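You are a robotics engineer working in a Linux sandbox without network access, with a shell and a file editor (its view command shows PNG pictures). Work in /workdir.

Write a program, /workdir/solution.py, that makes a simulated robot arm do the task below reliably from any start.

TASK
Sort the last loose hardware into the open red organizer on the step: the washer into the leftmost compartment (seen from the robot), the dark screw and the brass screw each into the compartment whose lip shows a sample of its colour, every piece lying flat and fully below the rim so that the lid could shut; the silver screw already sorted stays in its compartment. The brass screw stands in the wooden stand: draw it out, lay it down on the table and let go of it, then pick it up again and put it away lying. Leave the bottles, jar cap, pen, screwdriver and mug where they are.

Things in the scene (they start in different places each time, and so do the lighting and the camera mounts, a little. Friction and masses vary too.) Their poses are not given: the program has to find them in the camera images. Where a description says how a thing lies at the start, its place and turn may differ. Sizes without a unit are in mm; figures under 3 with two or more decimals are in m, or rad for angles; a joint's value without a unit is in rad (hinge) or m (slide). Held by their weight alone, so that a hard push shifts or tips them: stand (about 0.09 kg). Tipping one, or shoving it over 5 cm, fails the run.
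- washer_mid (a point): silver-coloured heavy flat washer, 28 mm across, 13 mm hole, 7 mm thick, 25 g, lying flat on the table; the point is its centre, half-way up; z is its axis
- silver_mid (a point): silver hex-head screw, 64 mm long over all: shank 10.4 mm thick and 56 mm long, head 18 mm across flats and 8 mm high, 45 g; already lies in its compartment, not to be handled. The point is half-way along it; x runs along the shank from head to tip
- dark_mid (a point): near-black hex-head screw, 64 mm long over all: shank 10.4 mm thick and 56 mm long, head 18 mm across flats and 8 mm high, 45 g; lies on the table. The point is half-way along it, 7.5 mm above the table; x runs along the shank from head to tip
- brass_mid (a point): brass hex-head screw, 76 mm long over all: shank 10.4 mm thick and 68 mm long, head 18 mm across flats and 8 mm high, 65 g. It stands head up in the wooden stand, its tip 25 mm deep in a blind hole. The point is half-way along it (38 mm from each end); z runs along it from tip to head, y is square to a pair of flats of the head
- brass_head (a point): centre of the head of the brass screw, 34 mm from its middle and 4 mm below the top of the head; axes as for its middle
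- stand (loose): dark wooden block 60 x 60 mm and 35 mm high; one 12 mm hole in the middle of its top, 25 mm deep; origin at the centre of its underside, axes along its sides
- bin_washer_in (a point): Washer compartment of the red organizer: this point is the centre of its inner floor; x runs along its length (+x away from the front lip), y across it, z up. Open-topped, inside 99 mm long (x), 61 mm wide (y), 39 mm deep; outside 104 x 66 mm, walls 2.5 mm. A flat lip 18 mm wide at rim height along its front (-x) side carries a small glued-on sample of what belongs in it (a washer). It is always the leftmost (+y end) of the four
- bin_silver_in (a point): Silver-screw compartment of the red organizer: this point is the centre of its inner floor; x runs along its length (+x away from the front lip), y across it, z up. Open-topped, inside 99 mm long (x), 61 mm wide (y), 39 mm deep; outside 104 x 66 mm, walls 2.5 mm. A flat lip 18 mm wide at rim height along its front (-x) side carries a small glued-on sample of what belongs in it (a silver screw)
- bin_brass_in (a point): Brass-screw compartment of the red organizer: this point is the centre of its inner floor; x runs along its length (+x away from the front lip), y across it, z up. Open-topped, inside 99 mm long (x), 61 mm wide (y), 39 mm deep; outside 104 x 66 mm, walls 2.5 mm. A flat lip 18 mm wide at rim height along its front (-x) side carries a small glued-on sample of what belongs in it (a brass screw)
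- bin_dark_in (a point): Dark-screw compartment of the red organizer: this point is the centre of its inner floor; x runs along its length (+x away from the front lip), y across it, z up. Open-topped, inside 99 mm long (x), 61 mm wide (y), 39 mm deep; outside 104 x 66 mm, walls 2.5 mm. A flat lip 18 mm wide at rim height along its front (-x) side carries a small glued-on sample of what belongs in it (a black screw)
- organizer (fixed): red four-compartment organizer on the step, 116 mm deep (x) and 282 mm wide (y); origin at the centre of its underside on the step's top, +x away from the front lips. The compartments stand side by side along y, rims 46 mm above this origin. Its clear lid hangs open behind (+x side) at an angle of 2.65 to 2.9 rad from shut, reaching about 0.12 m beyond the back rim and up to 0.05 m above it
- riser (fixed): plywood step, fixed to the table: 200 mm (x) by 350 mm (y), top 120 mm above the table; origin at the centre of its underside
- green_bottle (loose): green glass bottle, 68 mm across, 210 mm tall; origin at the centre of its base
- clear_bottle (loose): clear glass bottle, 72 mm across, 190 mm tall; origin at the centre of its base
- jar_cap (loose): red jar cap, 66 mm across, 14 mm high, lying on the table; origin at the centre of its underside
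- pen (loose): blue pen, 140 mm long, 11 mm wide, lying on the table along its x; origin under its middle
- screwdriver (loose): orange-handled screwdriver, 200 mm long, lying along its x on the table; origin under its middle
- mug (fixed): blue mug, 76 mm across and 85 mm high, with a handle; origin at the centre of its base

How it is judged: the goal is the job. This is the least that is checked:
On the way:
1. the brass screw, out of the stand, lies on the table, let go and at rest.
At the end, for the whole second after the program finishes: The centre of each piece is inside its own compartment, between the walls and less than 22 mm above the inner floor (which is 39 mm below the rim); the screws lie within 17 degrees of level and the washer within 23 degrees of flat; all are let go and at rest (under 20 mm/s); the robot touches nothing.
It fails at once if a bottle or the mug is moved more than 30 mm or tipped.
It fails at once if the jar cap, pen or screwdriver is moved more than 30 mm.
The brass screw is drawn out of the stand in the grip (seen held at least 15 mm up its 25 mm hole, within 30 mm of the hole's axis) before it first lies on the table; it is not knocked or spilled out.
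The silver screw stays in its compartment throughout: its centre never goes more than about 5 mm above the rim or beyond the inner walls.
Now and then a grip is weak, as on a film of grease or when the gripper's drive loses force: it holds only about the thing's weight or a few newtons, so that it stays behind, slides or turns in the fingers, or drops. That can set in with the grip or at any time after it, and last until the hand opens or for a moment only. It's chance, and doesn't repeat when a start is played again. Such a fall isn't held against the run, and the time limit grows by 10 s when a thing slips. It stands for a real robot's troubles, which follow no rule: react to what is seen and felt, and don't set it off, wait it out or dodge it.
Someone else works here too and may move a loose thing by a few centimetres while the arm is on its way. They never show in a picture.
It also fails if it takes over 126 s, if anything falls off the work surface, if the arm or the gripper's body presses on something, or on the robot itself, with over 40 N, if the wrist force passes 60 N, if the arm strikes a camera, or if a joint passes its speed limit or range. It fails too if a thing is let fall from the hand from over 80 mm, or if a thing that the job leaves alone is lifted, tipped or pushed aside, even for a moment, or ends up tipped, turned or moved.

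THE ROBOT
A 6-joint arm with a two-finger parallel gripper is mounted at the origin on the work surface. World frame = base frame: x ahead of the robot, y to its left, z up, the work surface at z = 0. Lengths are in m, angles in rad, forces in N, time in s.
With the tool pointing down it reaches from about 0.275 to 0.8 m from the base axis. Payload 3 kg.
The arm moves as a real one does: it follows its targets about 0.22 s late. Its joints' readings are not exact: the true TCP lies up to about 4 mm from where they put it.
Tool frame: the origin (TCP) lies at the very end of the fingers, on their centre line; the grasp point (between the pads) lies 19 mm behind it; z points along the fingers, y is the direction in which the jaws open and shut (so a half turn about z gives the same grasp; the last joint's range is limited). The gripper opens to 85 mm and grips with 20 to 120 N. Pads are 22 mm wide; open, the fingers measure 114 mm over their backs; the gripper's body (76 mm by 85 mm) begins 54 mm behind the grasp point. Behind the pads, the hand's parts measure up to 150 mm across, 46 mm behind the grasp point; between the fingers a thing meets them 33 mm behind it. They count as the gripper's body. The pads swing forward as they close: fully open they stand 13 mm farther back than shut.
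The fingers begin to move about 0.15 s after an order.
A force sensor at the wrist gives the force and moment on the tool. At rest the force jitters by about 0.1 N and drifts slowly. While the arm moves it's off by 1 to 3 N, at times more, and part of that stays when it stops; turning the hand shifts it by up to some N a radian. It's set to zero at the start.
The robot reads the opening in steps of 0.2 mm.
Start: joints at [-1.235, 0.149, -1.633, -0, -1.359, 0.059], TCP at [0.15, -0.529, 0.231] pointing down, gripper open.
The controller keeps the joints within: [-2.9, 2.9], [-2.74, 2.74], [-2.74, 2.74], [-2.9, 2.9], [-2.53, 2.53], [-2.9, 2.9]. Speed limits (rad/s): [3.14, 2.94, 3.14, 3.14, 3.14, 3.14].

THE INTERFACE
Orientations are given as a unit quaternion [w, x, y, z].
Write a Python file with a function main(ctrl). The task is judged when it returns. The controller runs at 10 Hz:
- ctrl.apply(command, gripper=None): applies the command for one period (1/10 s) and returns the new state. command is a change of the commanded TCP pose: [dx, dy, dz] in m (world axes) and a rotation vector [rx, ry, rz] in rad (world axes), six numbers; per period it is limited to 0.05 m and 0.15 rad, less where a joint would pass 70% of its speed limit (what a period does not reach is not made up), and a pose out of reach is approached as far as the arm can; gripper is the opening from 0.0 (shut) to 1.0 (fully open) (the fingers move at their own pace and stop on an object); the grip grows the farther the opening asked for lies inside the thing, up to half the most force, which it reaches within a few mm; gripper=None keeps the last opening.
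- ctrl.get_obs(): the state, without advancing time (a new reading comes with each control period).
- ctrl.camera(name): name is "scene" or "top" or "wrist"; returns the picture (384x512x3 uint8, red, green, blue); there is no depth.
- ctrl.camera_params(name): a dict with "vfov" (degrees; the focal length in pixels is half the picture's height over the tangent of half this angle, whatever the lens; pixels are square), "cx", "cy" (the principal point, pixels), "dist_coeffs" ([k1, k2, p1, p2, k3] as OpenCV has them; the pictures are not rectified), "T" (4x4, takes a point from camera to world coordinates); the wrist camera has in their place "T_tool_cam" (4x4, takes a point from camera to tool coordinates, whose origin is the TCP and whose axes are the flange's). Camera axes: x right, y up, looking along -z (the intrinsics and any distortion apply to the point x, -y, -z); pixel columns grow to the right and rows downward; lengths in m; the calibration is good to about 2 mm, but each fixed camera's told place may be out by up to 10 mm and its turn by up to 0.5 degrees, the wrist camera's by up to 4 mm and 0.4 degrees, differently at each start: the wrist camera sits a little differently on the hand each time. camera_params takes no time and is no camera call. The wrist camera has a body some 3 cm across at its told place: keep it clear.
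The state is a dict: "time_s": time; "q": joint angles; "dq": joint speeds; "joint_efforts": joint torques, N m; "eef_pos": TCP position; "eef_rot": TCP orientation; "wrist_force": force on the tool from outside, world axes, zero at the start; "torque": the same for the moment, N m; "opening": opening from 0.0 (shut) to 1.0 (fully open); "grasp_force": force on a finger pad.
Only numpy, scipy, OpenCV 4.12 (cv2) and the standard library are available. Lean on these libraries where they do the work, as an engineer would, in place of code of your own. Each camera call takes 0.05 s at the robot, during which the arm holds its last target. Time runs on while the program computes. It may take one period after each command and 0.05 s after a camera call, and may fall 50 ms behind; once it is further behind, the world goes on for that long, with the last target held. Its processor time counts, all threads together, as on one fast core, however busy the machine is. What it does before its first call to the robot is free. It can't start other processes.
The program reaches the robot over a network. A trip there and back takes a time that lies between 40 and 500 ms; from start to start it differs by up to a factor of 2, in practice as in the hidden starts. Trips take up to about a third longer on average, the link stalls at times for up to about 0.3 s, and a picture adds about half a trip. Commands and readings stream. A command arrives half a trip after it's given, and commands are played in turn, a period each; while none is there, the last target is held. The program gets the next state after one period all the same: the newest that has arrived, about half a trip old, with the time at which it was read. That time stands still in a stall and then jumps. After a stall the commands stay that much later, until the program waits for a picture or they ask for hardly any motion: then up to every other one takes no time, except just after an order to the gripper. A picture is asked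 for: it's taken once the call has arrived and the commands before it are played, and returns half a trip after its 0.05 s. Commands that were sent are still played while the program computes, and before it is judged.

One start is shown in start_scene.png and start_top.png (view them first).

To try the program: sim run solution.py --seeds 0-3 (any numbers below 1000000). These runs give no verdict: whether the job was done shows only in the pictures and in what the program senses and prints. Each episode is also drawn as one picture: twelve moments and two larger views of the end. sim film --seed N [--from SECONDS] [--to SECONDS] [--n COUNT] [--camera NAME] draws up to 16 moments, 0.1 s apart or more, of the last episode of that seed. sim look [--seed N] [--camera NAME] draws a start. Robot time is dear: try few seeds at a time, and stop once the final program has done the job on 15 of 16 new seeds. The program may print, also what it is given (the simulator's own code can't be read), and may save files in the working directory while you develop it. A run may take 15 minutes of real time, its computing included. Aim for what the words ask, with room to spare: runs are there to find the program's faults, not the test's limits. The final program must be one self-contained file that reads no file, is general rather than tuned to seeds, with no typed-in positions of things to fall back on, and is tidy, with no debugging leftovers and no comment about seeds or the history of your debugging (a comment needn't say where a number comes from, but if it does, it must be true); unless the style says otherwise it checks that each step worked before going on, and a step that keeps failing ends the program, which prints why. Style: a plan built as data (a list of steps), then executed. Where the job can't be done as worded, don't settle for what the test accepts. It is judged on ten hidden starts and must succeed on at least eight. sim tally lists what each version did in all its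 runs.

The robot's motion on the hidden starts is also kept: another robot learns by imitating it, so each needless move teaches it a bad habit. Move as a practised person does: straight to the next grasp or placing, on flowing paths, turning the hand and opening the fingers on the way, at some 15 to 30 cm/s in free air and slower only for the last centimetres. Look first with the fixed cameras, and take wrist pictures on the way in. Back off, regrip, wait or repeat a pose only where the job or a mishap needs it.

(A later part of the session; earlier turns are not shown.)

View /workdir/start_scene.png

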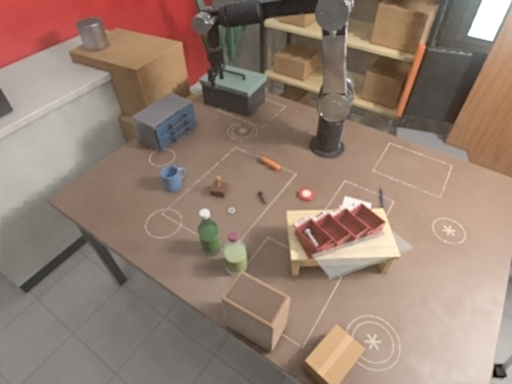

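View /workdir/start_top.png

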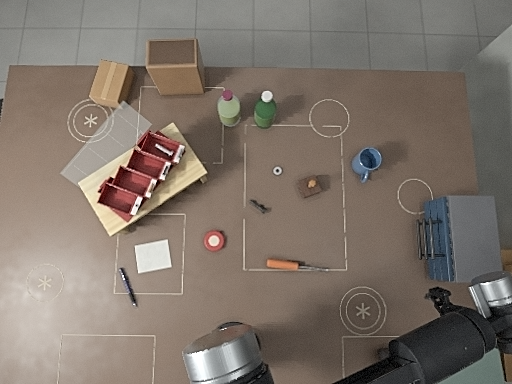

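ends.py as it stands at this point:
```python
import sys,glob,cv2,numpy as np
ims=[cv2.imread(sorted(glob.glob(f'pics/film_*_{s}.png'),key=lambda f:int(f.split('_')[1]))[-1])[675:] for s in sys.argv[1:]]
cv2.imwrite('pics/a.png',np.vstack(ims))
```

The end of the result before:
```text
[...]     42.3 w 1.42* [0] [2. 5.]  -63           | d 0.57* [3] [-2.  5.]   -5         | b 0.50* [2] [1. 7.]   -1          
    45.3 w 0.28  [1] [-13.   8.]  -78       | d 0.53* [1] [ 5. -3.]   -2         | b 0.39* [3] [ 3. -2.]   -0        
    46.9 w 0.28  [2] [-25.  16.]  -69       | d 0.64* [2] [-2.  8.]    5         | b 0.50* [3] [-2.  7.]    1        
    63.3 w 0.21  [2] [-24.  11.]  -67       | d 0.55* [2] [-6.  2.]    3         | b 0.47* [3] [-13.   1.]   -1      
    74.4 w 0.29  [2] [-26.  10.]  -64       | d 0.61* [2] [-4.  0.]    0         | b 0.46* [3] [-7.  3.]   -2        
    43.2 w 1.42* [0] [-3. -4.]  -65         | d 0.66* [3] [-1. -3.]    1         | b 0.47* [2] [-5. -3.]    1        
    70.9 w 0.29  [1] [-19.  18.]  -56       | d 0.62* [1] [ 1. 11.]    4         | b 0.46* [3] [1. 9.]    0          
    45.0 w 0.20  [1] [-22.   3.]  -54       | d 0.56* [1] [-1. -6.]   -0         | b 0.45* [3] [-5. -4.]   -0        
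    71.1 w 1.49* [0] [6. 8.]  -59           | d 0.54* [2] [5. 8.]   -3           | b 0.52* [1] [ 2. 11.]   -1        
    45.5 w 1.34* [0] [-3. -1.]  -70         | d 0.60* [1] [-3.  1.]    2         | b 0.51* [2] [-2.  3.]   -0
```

```bash
cd /workdir && awk 'length>120' solution.py; python3 -m pyflakes solution.py; md5sum solution.py; sim run solution.py --seeds 112-115; python3 ends.py 112 113 114 115
```

View /workdir/pics/a.png

```text
613242b40ed42780bdb56e7ded49b840  solution.py
seed 112: ran (53.48 s, 0.56 s of it while the program computed)
  peaks (forces smoothed over 0.04 s; joint_speed as a share of its limit): {'wrist_N': 16.01, 'joint_speed': 0.41}
  printed:
    6.7 s, put away washer: the piece slipped out of the fingers
    11.0 s, put away washer: the piece slipped out of the fingers
    All three pieces lie in their compartments.
seed 113: ran (47.14 s, 0.47 s of it while the program computed)
  peaks (forces smoothed over 0.04 s; joint_speed as a share of its limit): {'wrist_N': 14.79, 'joint_speed': 0.43}
  printed:
    All three pieces lie in their compartments.
seed 114: ran (47.06 s, 0.54 s of it while the program computed)
  peaks (forces smoothed over 0.04 s; joint_speed as a share of its limit): {'wrist_N': 15.31, 'joint_speed': 0.44}
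  printed:
    All three pieces lie in their compartments.
seed 115: ran (51.84 s, 0.47 s of it while the program computed)
  peaks (forces smoothed over 0.04 s; joint_speed as a share of its limit): {'wrist_N': 16.4, 'joint_speed': 0.47}
  printed:
    8.2 s, put away washer: the piece slipped out of the fingers
    All three pieces lie in their compartments.
seed 112 drawn, picture: /workdir/pics/film_90_112.png
seed 113 drawn, picture: /workdir/pics/film_90_113.png
seed 114 drawn, picture: /workdir/pics/film_90_114.png
seed 115 drawn, picture: /workdir/pics/film_90_115.png
4 run
```

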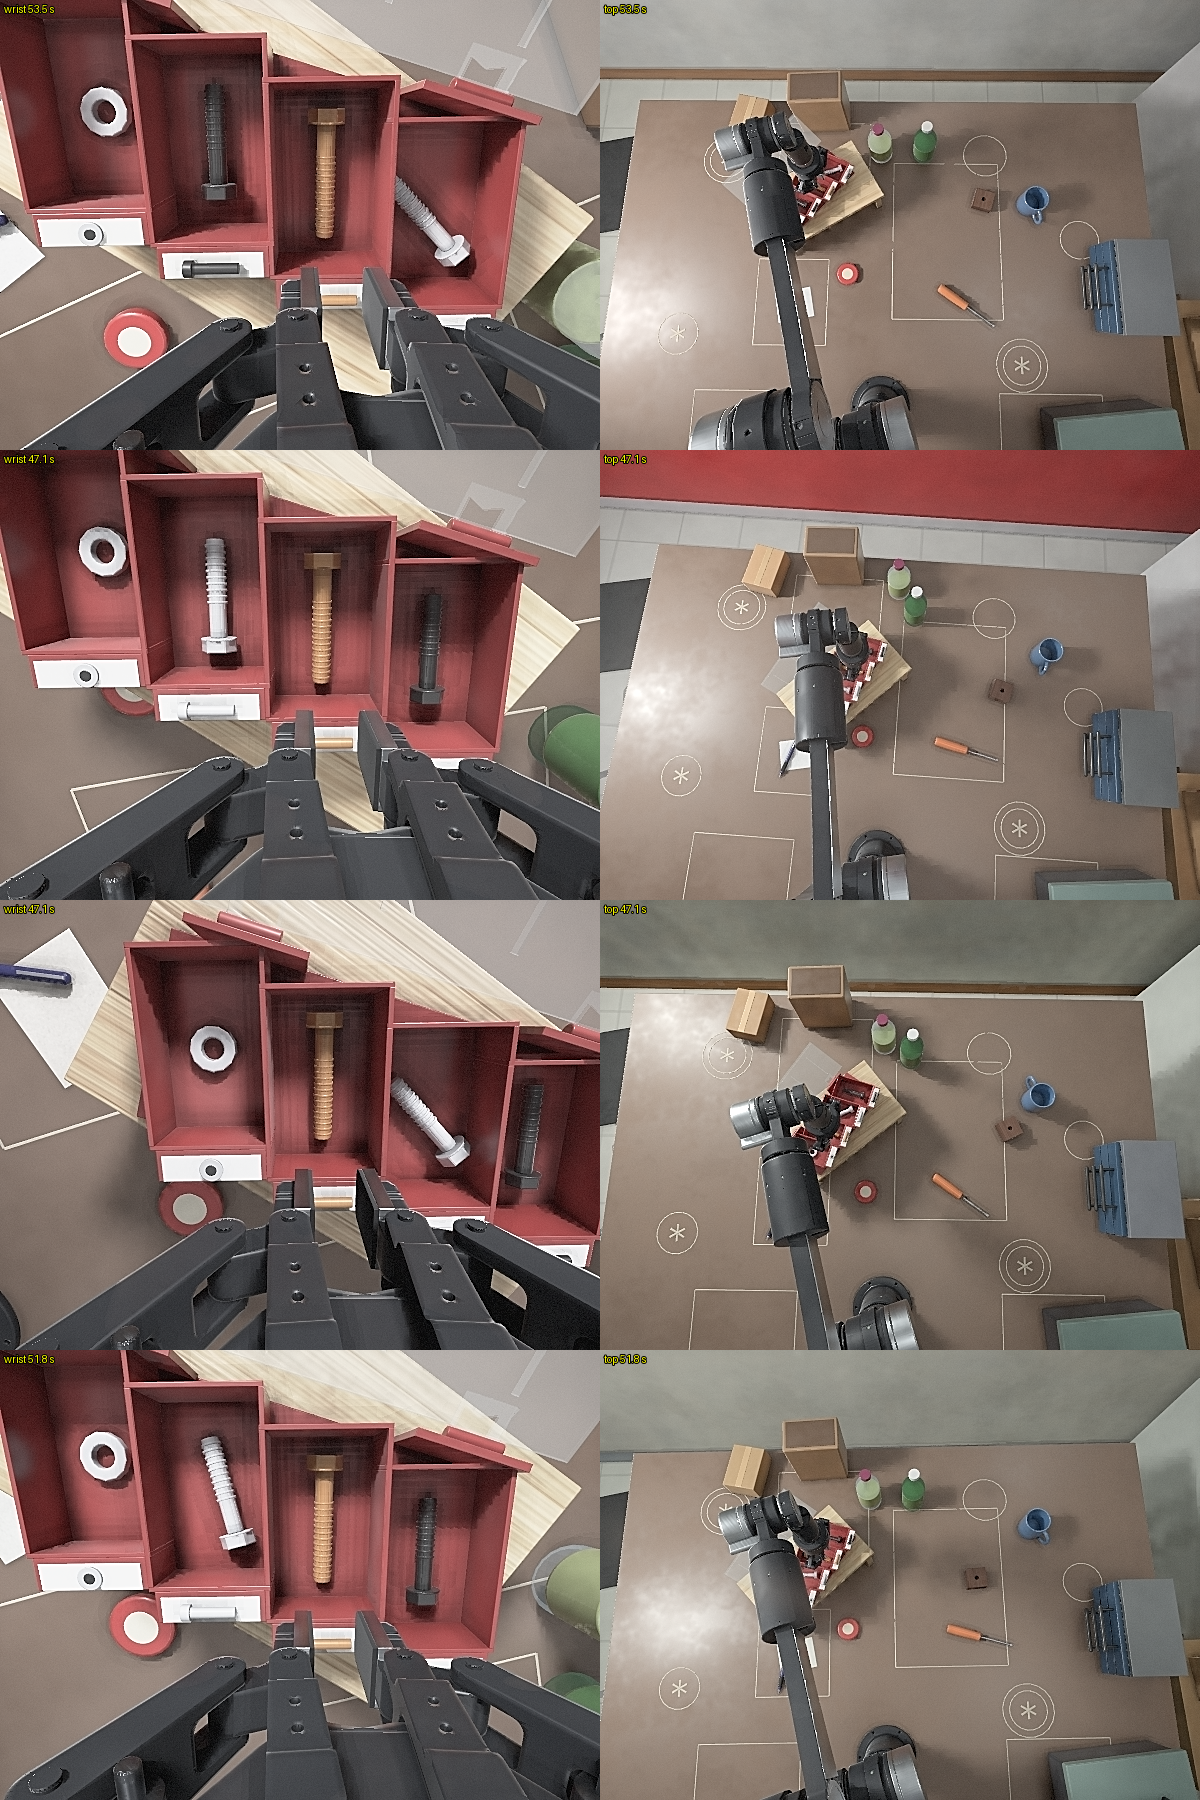

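```bash
cd /workdir && sim film --seed 112 --from 5.4 --to 11.4 --n 16 --camera wrist; sim film --seed 115 --from 6.0 --to 9.3 --n 12 --camera wrist; sim tally
```

```text
picture: /workdir/pics/part_12_112.png
picture: /workdir/pics/part_13_115.png
versions 1-4: 29 runs
version 5, dev.py: 2 runs, on seeds 0-1; peak wrist force 26 N, highest fall 0 mm, largest shift of a thing to be left alone 0 mm
version 6, dev.py: 2 runs, on seeds 0-1; peak wrist force 20 N, highest fall 2 mm, largest shift of a thing to be left alone 0 mm
version 7, dev.py: 4 runs, on seeds 2,7,11-12; peak wrist force 17 N, highest fall 4 mm, largest shift of a thing to be left alone 1 mm
version 8, inj.py: 4 runs, on seeds 3-6; peak wrist force 16 N, highest fall 153 mm, largest shift of a thing to be left alone 1 mm
version 9, inj.py: 3 runs, on seeds 4-6; peak wrist force 55 N, highest fall 74 mm, largest shift of a thing to be left alone 0 mm
version 10, inj.py: 3 runs, on seeds 4-6; peak wrist force 25 N, highest fall 123 mm, largest shift of a thing to be left alone 7 mm
version 11, grab.py: 24 runs, on seeds 200-223; peak wrist force 0 N, highest fall 0 mm, largest shift of a thing to be left alone 0 mm
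version 12, solution.py: 4 runs, on seeds 100-103; peak wrist force 16 N, highest fall 3 mm, largest shift of a thing to be left alone 2 mm
version 13, dev.py: 1 runs, on seeds 103; peak wrist force 16 N, highest fall 3 mm, largest shift of a thing to be left alone 2 mm
version 14, solution.py: 8 runs, on seeds 104-111; peak wrist force 17 N, highest fall 3 mm, largest shift of a thing to be left alone 2 mm
version 15, dev.py: 2 runs, on seeds 109-110; peak wrist force 16 N, highest fall 2 mm, largest shift of a thing to be left alone 1 mm
version 16, solution.py as it stands: 4 runs, on seeds 112-115; peak wrist force 16 N, highest fall 3 mm, largest shift of a thing to be left alone 1 mm
```

View /workdir/pics/part_12_112.png

View /workdir/pics/part_13_115.png

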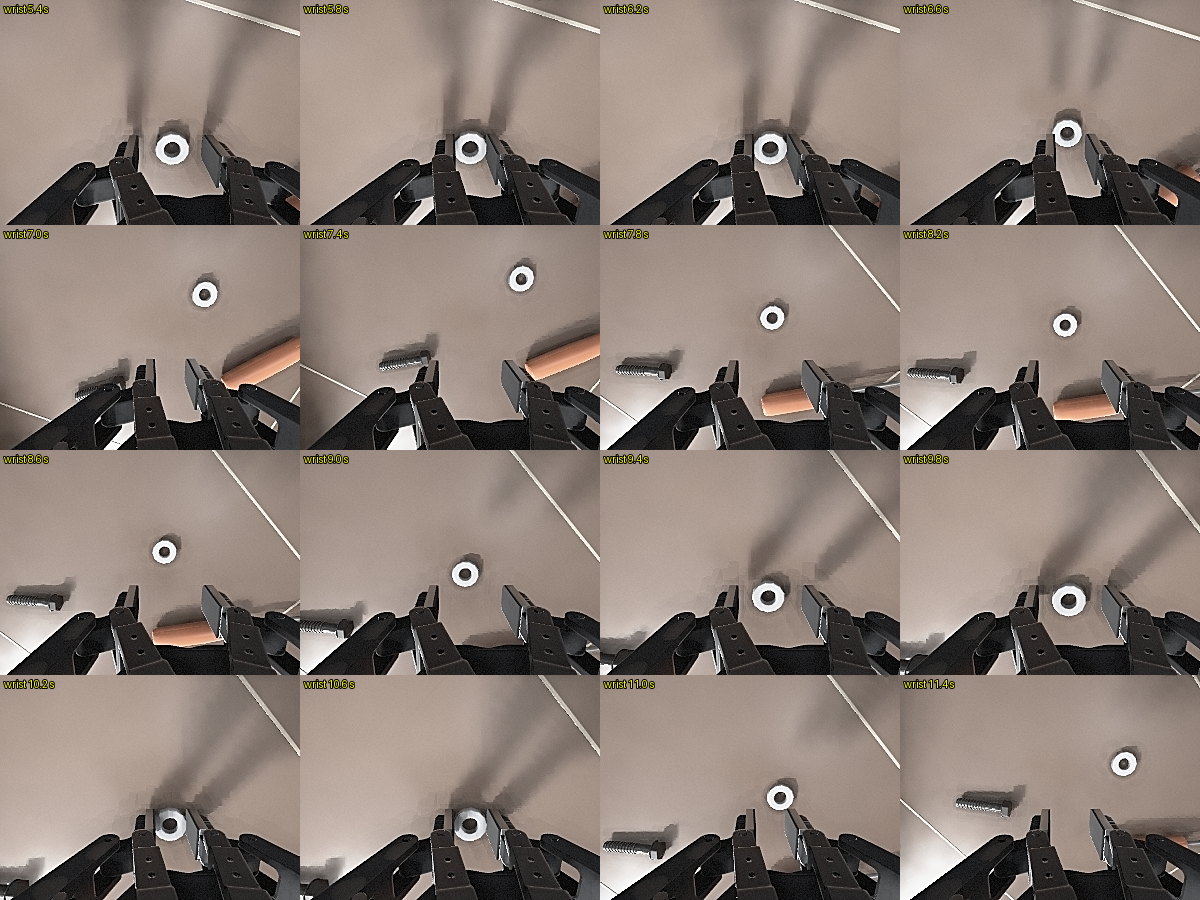

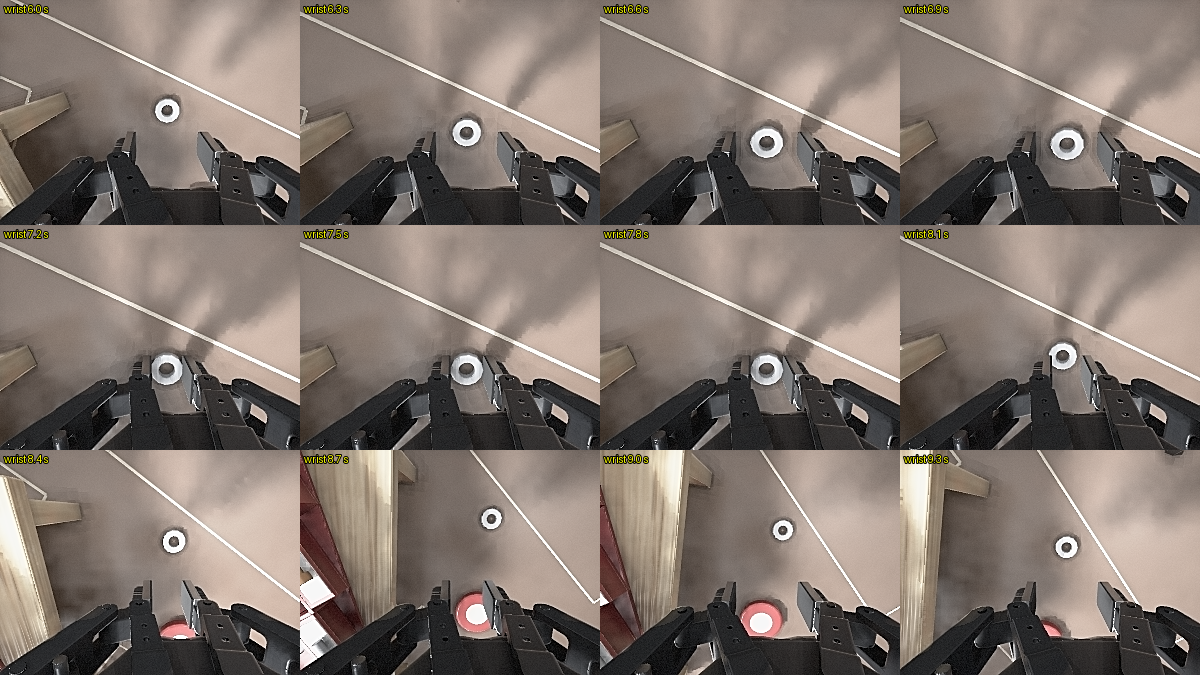

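```bash
cd /workdir && sim run dev.py --seeds 112,115 | grep -v "   \. "
```

```text
seed 112: ran (45.32 s, 0.82 s of it while the program computed)
  peaks (forces smoothed over 0.04 s; joint_speed as a share of its limit): {'wrist_N': 14.76, 'joint_speed': 0.41}
  printed:
    0.6 survey table [ 0.15  -0.529  0.231 -1.294  0.   ] gap 85.0 F 0
    5.8 pick up washer [ 0.42  -0.26   0.001 -1.292  0.   ] gap 25.2 F 30
    13.0 put away washer [ 0.573  0.27   0.234 -0.419  0.   ] gap 36.0 F 0
    17.9 pick up dark [ 0.48  -0.107  0.001  0.733  0.   ] gap 8.5 F 36
    24.1 put away dark [0.562 0.204 0.214 1.146 0.   ] gap 18.5 F 0
    29.7 take standing brass [ 0.623 -0.31   0.048  0.448  0.785] gap 7.9 F 48
    33.1 draw and lay brass [ 0.473 -0.28   0.009  0.885 -0.733] gap 7.9 F 47
    37.0 pick up brass [ 0.474 -0.278  0.001  0.873  0.   ] gap 7.9 F 50
    43.9 put away brass [0.616 0.17  0.214 1.146 0.   ] gap 18.5 F 0
    All three pieces lie in their compartments.
    log 89160
seed 115: ran (47.01 s, 0.56 s of it while the program computed)
  peaks (forces smoothed over 0.04 s; joint_speed as a share of its limit): {'wrist_N': 15.72, 'joint_speed': 0.47}
  printed:
    1.0 survey table [ 0.15  -0.529  0.231 -1.294  0.   ] gap 85.0 F 0
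    7.2 pick up washer [ 0.462  0.007  0.001 -1.137  0.   ] gap 25.6 F 32
    13.8 put away washer [ 0.494  0.242  0.234 -0.265  0.   ] gap 36.0 F 0
    18.7 pick up dark [ 0.496 -0.167  0.001 -0.977  0.   ] gap 7.9 F 50
    25.9 put away dark [0.606 0.107 0.214 1.304 0.   ] gap 18.5 F 0
    31.3 take standing brass [ 0.516 -0.278  0.048  1.129  0.785] gap 8.5 F 33
    34.7 draw and lay brass [ 0.456 -0.188  0.009  1.566 -0.733] gap 7.9 F 50
    39.1 pick up brass [ 0.451 -0.184  0.001  1.606  0.   ] gap 7.9 F 50
    45.5 put away brass [0.554 0.151 0.214 1.304 0.   ] gap 18.5 F 0
    All three pieces lie in their compartments.
    log 85835
seed 112 drawn, picture: /workdir/pics/film_92_112.png
seed 115 drawn, picture: /workdir/pics/film_92_115.png
2 run
```

```bash
cd /workdir && md5sum solution.py; sim run solution.py --seeds 116-119; python3 ends.py 116 117 118 119
```

View /workdir/pics/a.png

```text
613242b40ed42780bdb56e7ded49b840  solution.py
seed 116: ran (48.74 s, 0.33 s of it while the program computed)
  peaks (forces smoothed over 0.04 s; joint_speed as a share of its limit): {'wrist_N': 16.13, 'joint_speed': 0.46}
  printed:
    All three pieces lie in their compartments.
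seed 117: ran (46.76 s, 0.79 s of it while the program computed)
  peaks (forces smoothed over 0.04 s; joint_speed as a share of its limit): {'wrist_N': 5.87, 'joint_speed': 0.46}; upsets: ['washer was moved 29 mm at 3.5 s']
  printed:
    All three pieces lie in their compartments.
seed 118: ran (60.88 s, 0.54 s of it while the program computed)
  peaks (forces smoothed over 0.04 s; joint_speed as a share of its limit): {'wrist_N': 12.3, 'joint_speed': 0.45}; upsets: ['washer was moved 15 mm at 3.9 s']
  printed:
    8.6 s, put away washer: the piece slipped out of the fingers
    48.1 s, put away brass: the piece slipped out of the fingers
    All three pieces lie in their compartments.
seed 119: ran (48.88 s, 0.54 s of it while the program computed)
  peaks (forces smoothed over 0.04 s; joint_speed as a share of its limit): {'wrist_N': 16.09, 'joint_speed': 0.45}; upsets: ['washer was moved 27 mm at 3.8 s']
  printed:
    All three pieces lie in their compartments.
seed 116 drawn, picture: /workdir/pics/film_96_116.png
seed 117 drawn, picture: /workdir/pics/film_96_117.png
seed 118 drawn, picture: /workdir/pics/film_96_118.png
seed 119 drawn, picture: /workdir/pics/film_96_119.png
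4 run
```

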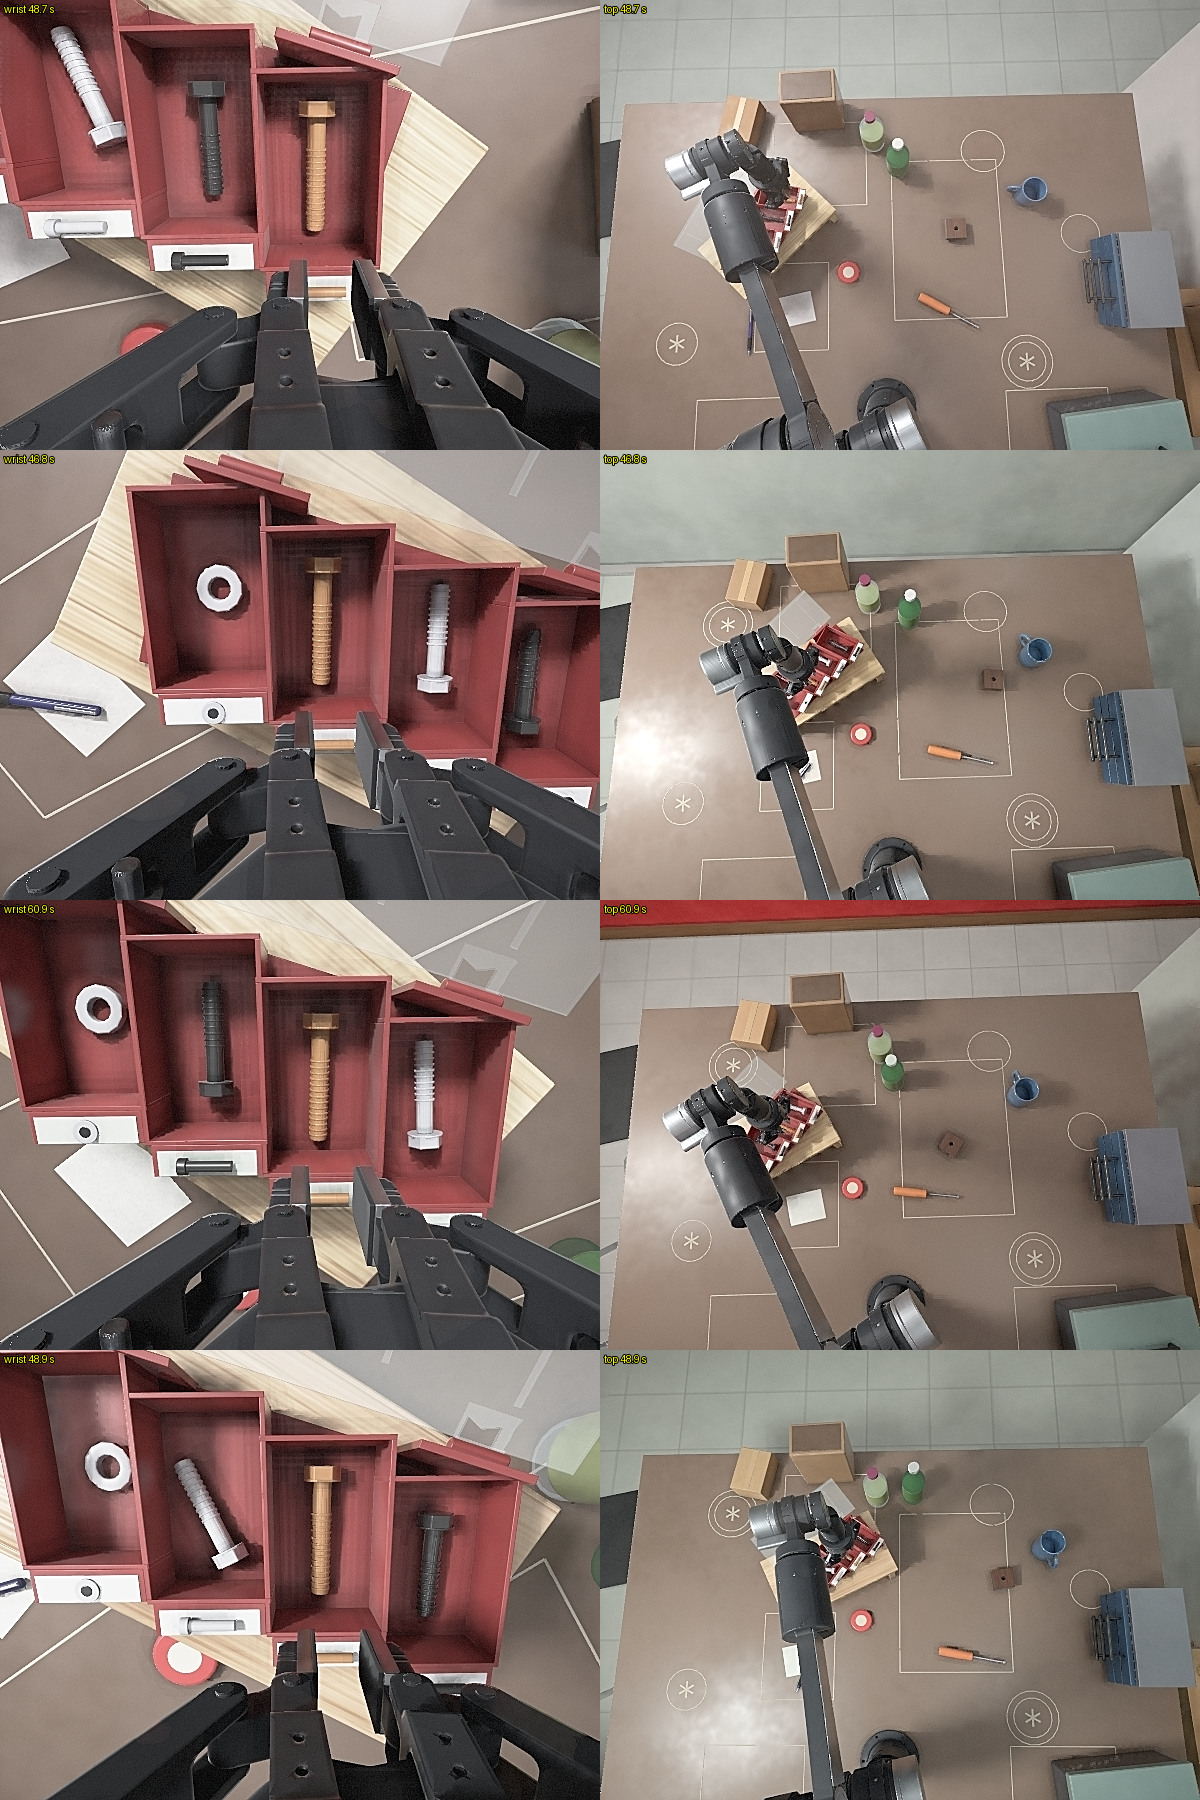

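```bash
cd /workdir && sim run solution.py --seeds 120-123; python3 ends.py 120 121 122 123; sim film --seed 118 --from 45.5 --to 55.5 --n 12 --camera wrist
```

View /workdir/pics/a.png

```text
seed 120: ran (48.21 s, 0.53 s of it while the program computed)
  peaks (forces smoothed over 0.04 s; joint_speed as a share of its limit): {'wrist_N': 14.15, 'joint_speed': 0.45}
  printed:
    All three pieces lie in their compartments.
seed 121: ran (44.93 s, 0.54 s of it while the program computed)
  peaks (forces smoothed over 0.04 s; joint_speed as a share of its limit): {'wrist_N': 16.35, 'joint_speed': 0.47}; upsets: ['washer was moved 15 mm at 3.1 s']
  printed:
    All three pieces lie in their compartments.
seed 122: ran (47.68 s, 0.54 s of it while the program computed)
  peaks (forces smoothed over 0.04 s; joint_speed as a share of its limit): {'wrist_N': 14.84, 'joint_speed': 0.42}; upsets: ['washer was moved 25 mm at 3.5 s']
  printed:
    All three pieces lie in their compartments.
seed 123: ran (59.54 s, 0.59 s of it while the program computed)
  peaks (forces smoothed over 0.04 s; joint_speed as a share of its limit): {'wrist_N': 10.26, 'joint_speed': 0.41}; upsets: ['washer was moved 18 mm at 3.6 s']
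  printed:
    41.2 s, put away brass: the piece slipped out of the fingers
    46.7 s, put away brass: the piece slipped out of the fingers
    All three pieces lie in their compartments.
seed 120 drawn, picture: /workdir/pics/film_100_120.png
seed 121 drawn, picture: /workdir/pics/film_100_121.png
seed 122 drawn, picture: /workdir/pics/film_100_122.png
seed 123 drawn, picture: /workdir/pics/film_100_123.png
4 run
picture: /workdir/pics/part_14_118.png
```

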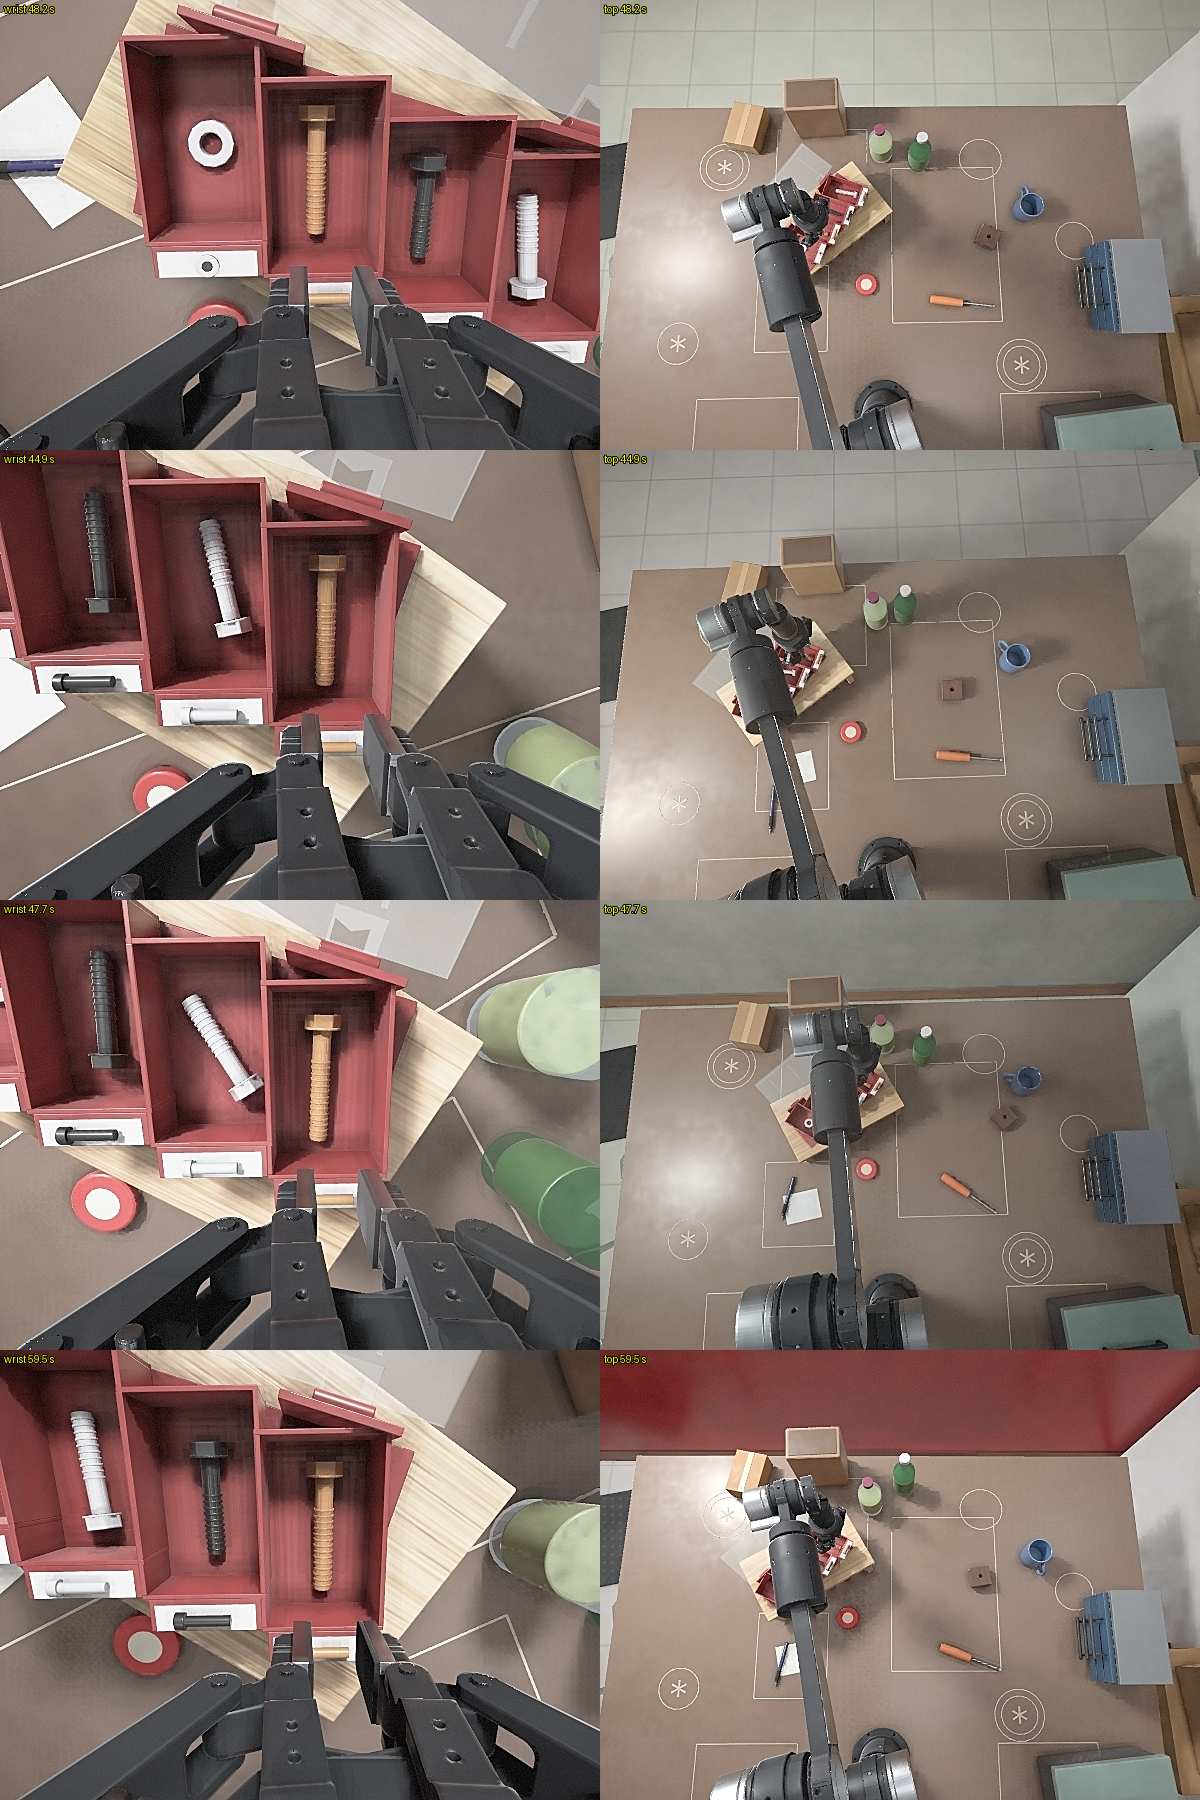

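```bash
cd /workdir && sim run solution.py --seeds 124-127; python3 ends.py 124 125 126 127; sim tally | tail -3
```

View /workdir/pics/a.png

View /workdir/pics/part_14_118.png

```text
seed 124: ran (46.15 s, 0.4 s of it while the program computed)
  peaks (forces smoothed over 0.04 s; joint_speed as a share of its limit): {'wrist_N': 15.73, 'joint_speed': 0.44}
  printed:
    All three pieces lie in their compartments.
seed 125: ran (50.53 s, 0.63 s of it while the program computed)
  peaks (forces smoothed over 0.04 s; joint_speed as a share of its limit): {'wrist_N': 16.41, 'joint_speed': 0.46}; upsets: ['washer was moved 32 mm at 3.3 s']
  printed:
    39.0 s, put away brass: the piece slipped out of the fingers
    All three pieces lie in their compartments.
seed 126: ran (48.2 s, 0.43 s of it while the program computed)
  peaks (forces smoothed over 0.04 s; joint_speed as a share of its limit): {'wrist_N': 16.18, 'joint_speed': 0.46}; upsets: ['washer was moved 18 mm at 3.6 s']
  printed:
    All three pieces lie in their compartments.
seed 127: ran (45.19 s, 0.51 s of it while the program computed)
  peaks (forces smoothed over 0.04 s; joint_speed as a share of its limit): {'wrist_N': 15.49, 'joint_speed': 0.44}
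  printed:
    All three pieces lie in their compartments.
seed 124 drawn, picture: /workdir/pics/film_104_124.png
seed 125 drawn, picture: /workdir/pics/film_104_125.png
seed 126 drawn, picture: /workdir/pics/film_104_126.png
seed 127 drawn, picture: /workdir/pics/film_104_127.png
4 run
version 15, dev.py: 2 runs, on seeds 109-110; peak wrist force 16 N, highest fall 2 mm, largest shift of a thing to be left alone 1 mm
version 16, solution.py as it stands: 16 runs, on seeds 112-127; peak wrist force 16 N, highest fall 22 mm, largest shift of a thing to be left alone 2 mm
version 17, dev.py: 2 runs, on seeds 112,115; peak wrist force 16 N, highest fall 2 mm, largest shift of a thing to be left alone 0 mm
```

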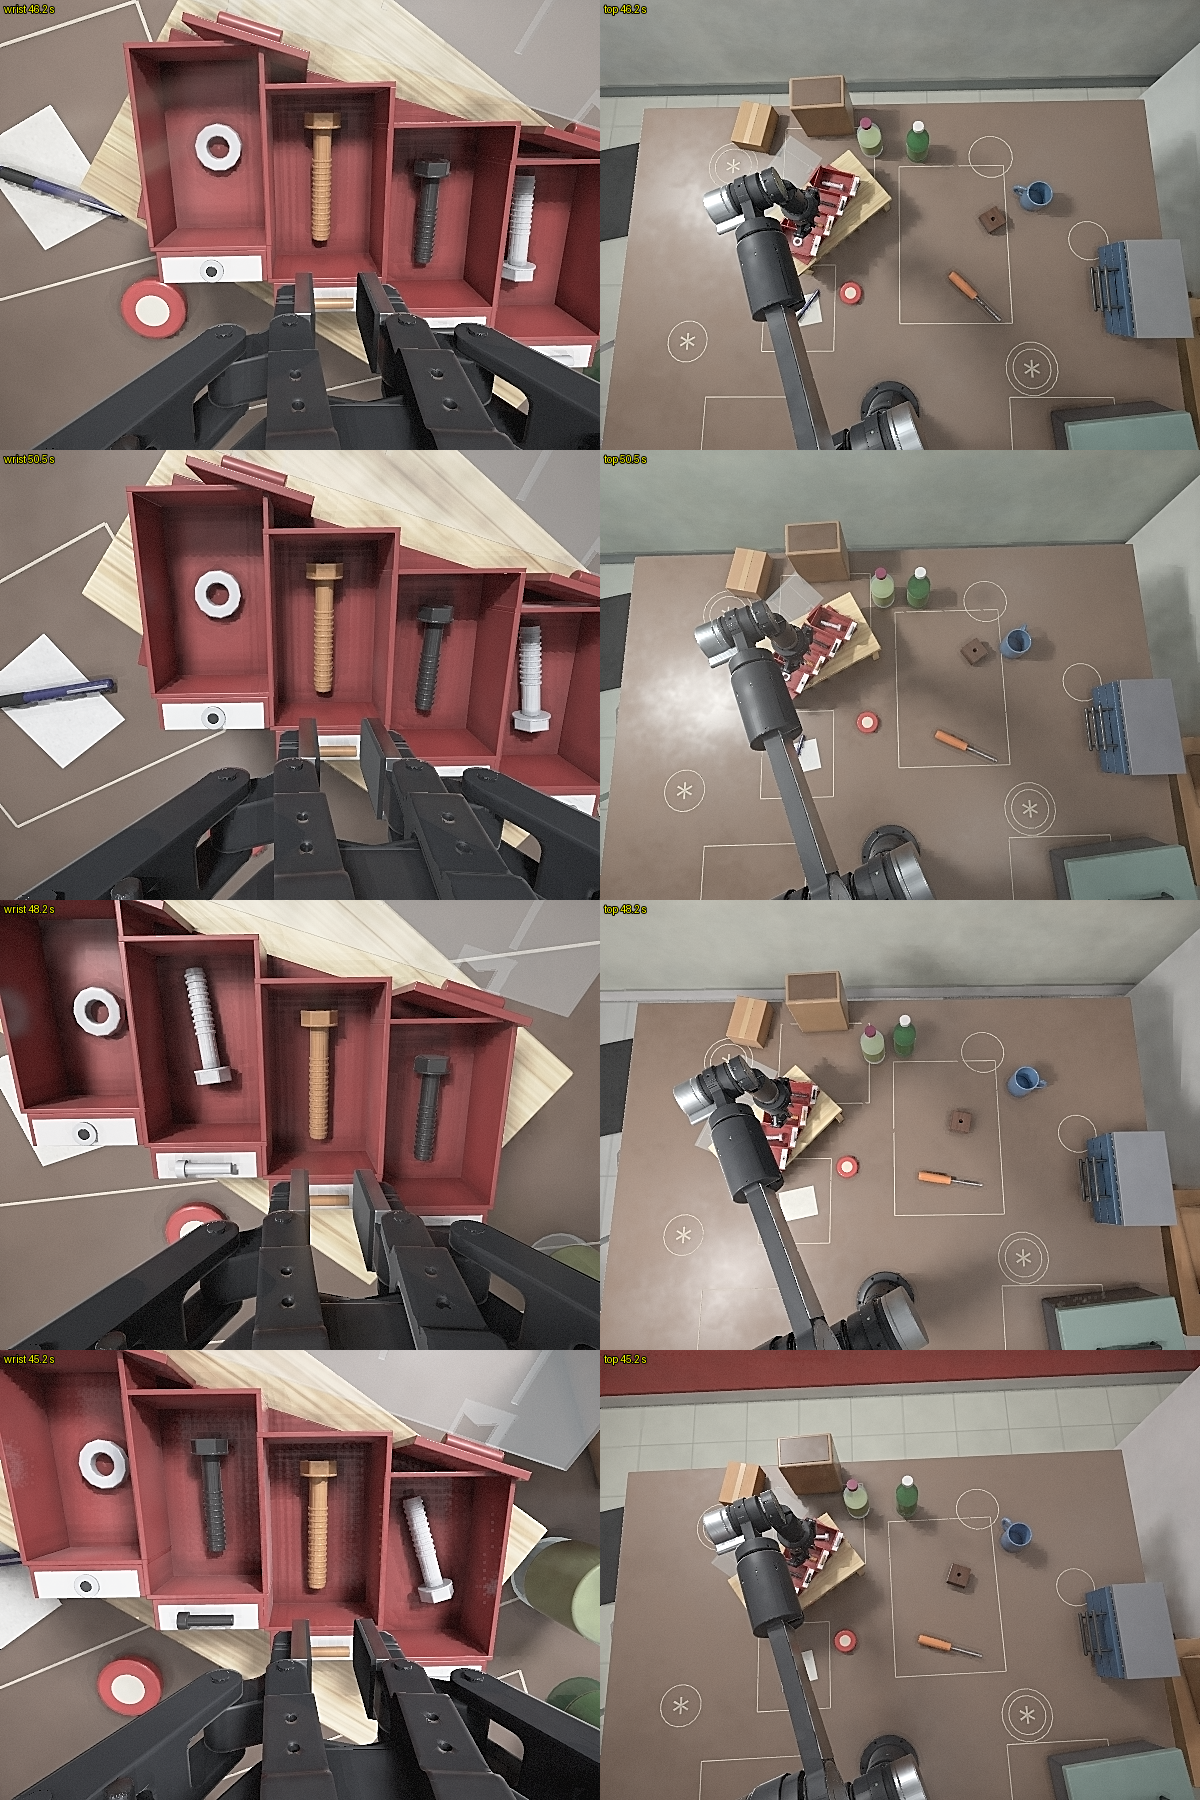

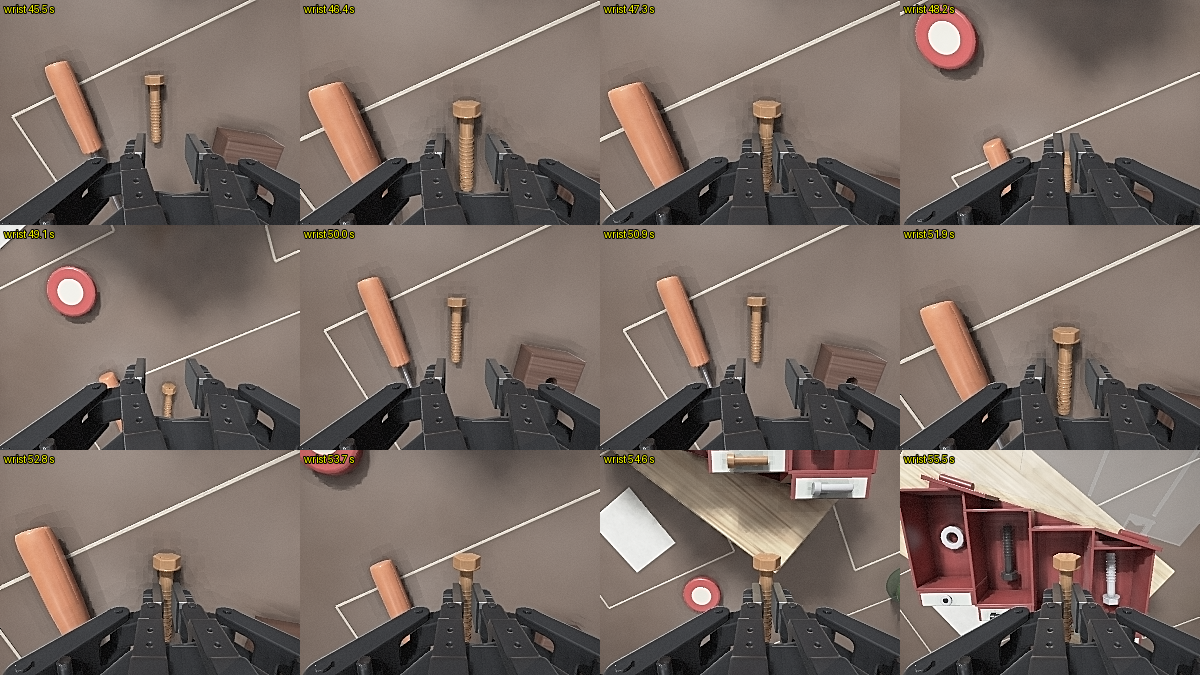

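```bash
cd /workdir && for s in 116 121 123; do sim film --seed $s --from 25.5 --to 32 --n 2 --camera top; done; python3 - <<'E'
import glob,cv2,numpy as np,re
ims=[cv2.resize(cv2.imread(glob.glob(f'pics/part_*_{s}.png')[-1])[120:320,700:930],None,fx=2.6,fy=2.6,interpolation=cv2.INTER_CUBIC) for s in (116,121,123)]
cv2.imwrite('pics/a.png',np.hstack(ims))
t=open('solution.py').read()
for n in set(re.findall(r'def (\w+)',t))|set(re.findall(r'\b[A-Z][A-Z_]{2,}\b',t)):
    if len(re.findall(r'\b'+n+r'\b',t))<2: print('once:',n)
E
grep -nE "print|open\(|seed|pickle|^import|^from" solution.py; md5sum solution.py
```

View /workdir/pics/a.png

```text
picture: /workdir/pics/part_15_116.png
picture: /workdir/pics/part_16_121.png
picture: /workdir/pics/part_17_123.png
once: INTER_NEAREST
once: BORDER_REPLICATE
once: CC_STAT_AREA
once: MORPH_OPEN
once: main
once: INTER_LINEAR
once: TM_CCORR
once: TM_CCOEFF_NORMED
once: ZYZ
10:from dataclasses import dataclass, field, replace
12:import cv2
13:import numpy as np
14:from scipy.optimize import least_squares
15:from scipy.spatial.transform import Rotation
1289:            print(f"{job.arm.state['time_s']:.1f} s, {action} {name}: {failure}")
1291:                print(f"Stopping: '{action} {name}' cannot be done, because {failure}.")
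1293:    print("All three pieces lie in their compartments.")
613242b40ed42780bdb56e7ded49b840  solution.py
```

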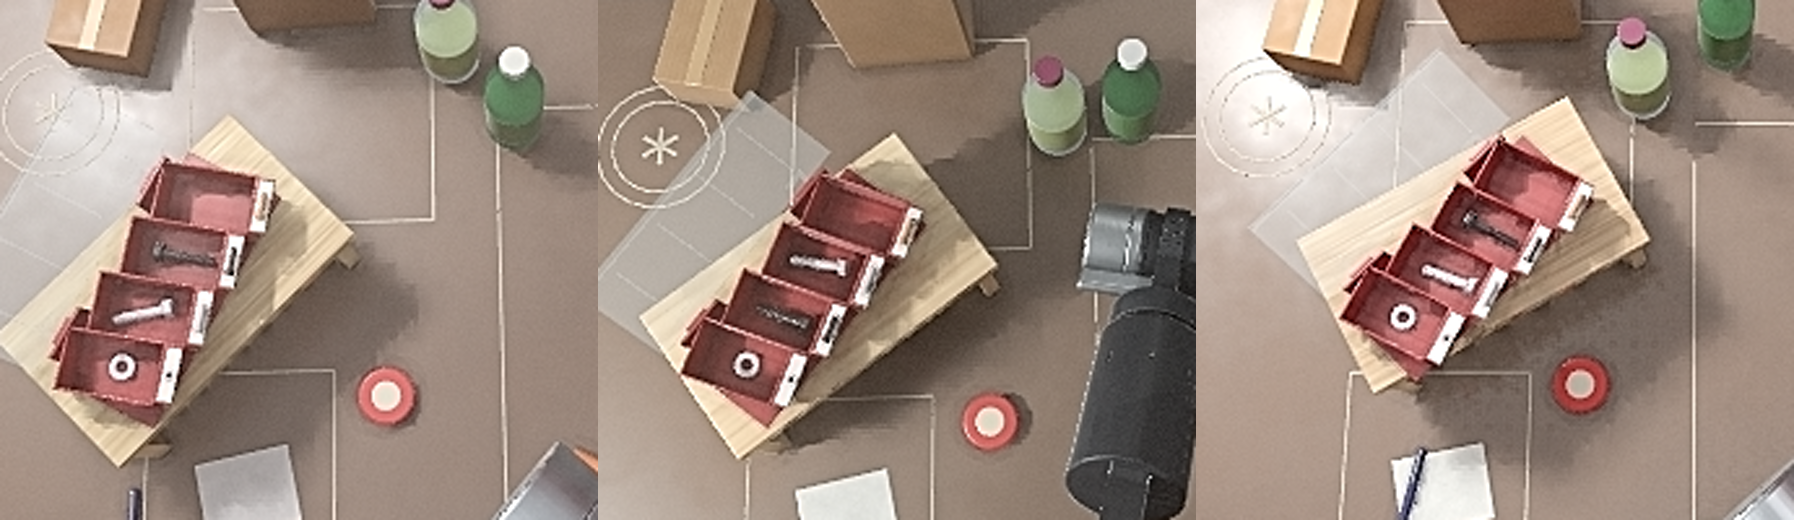

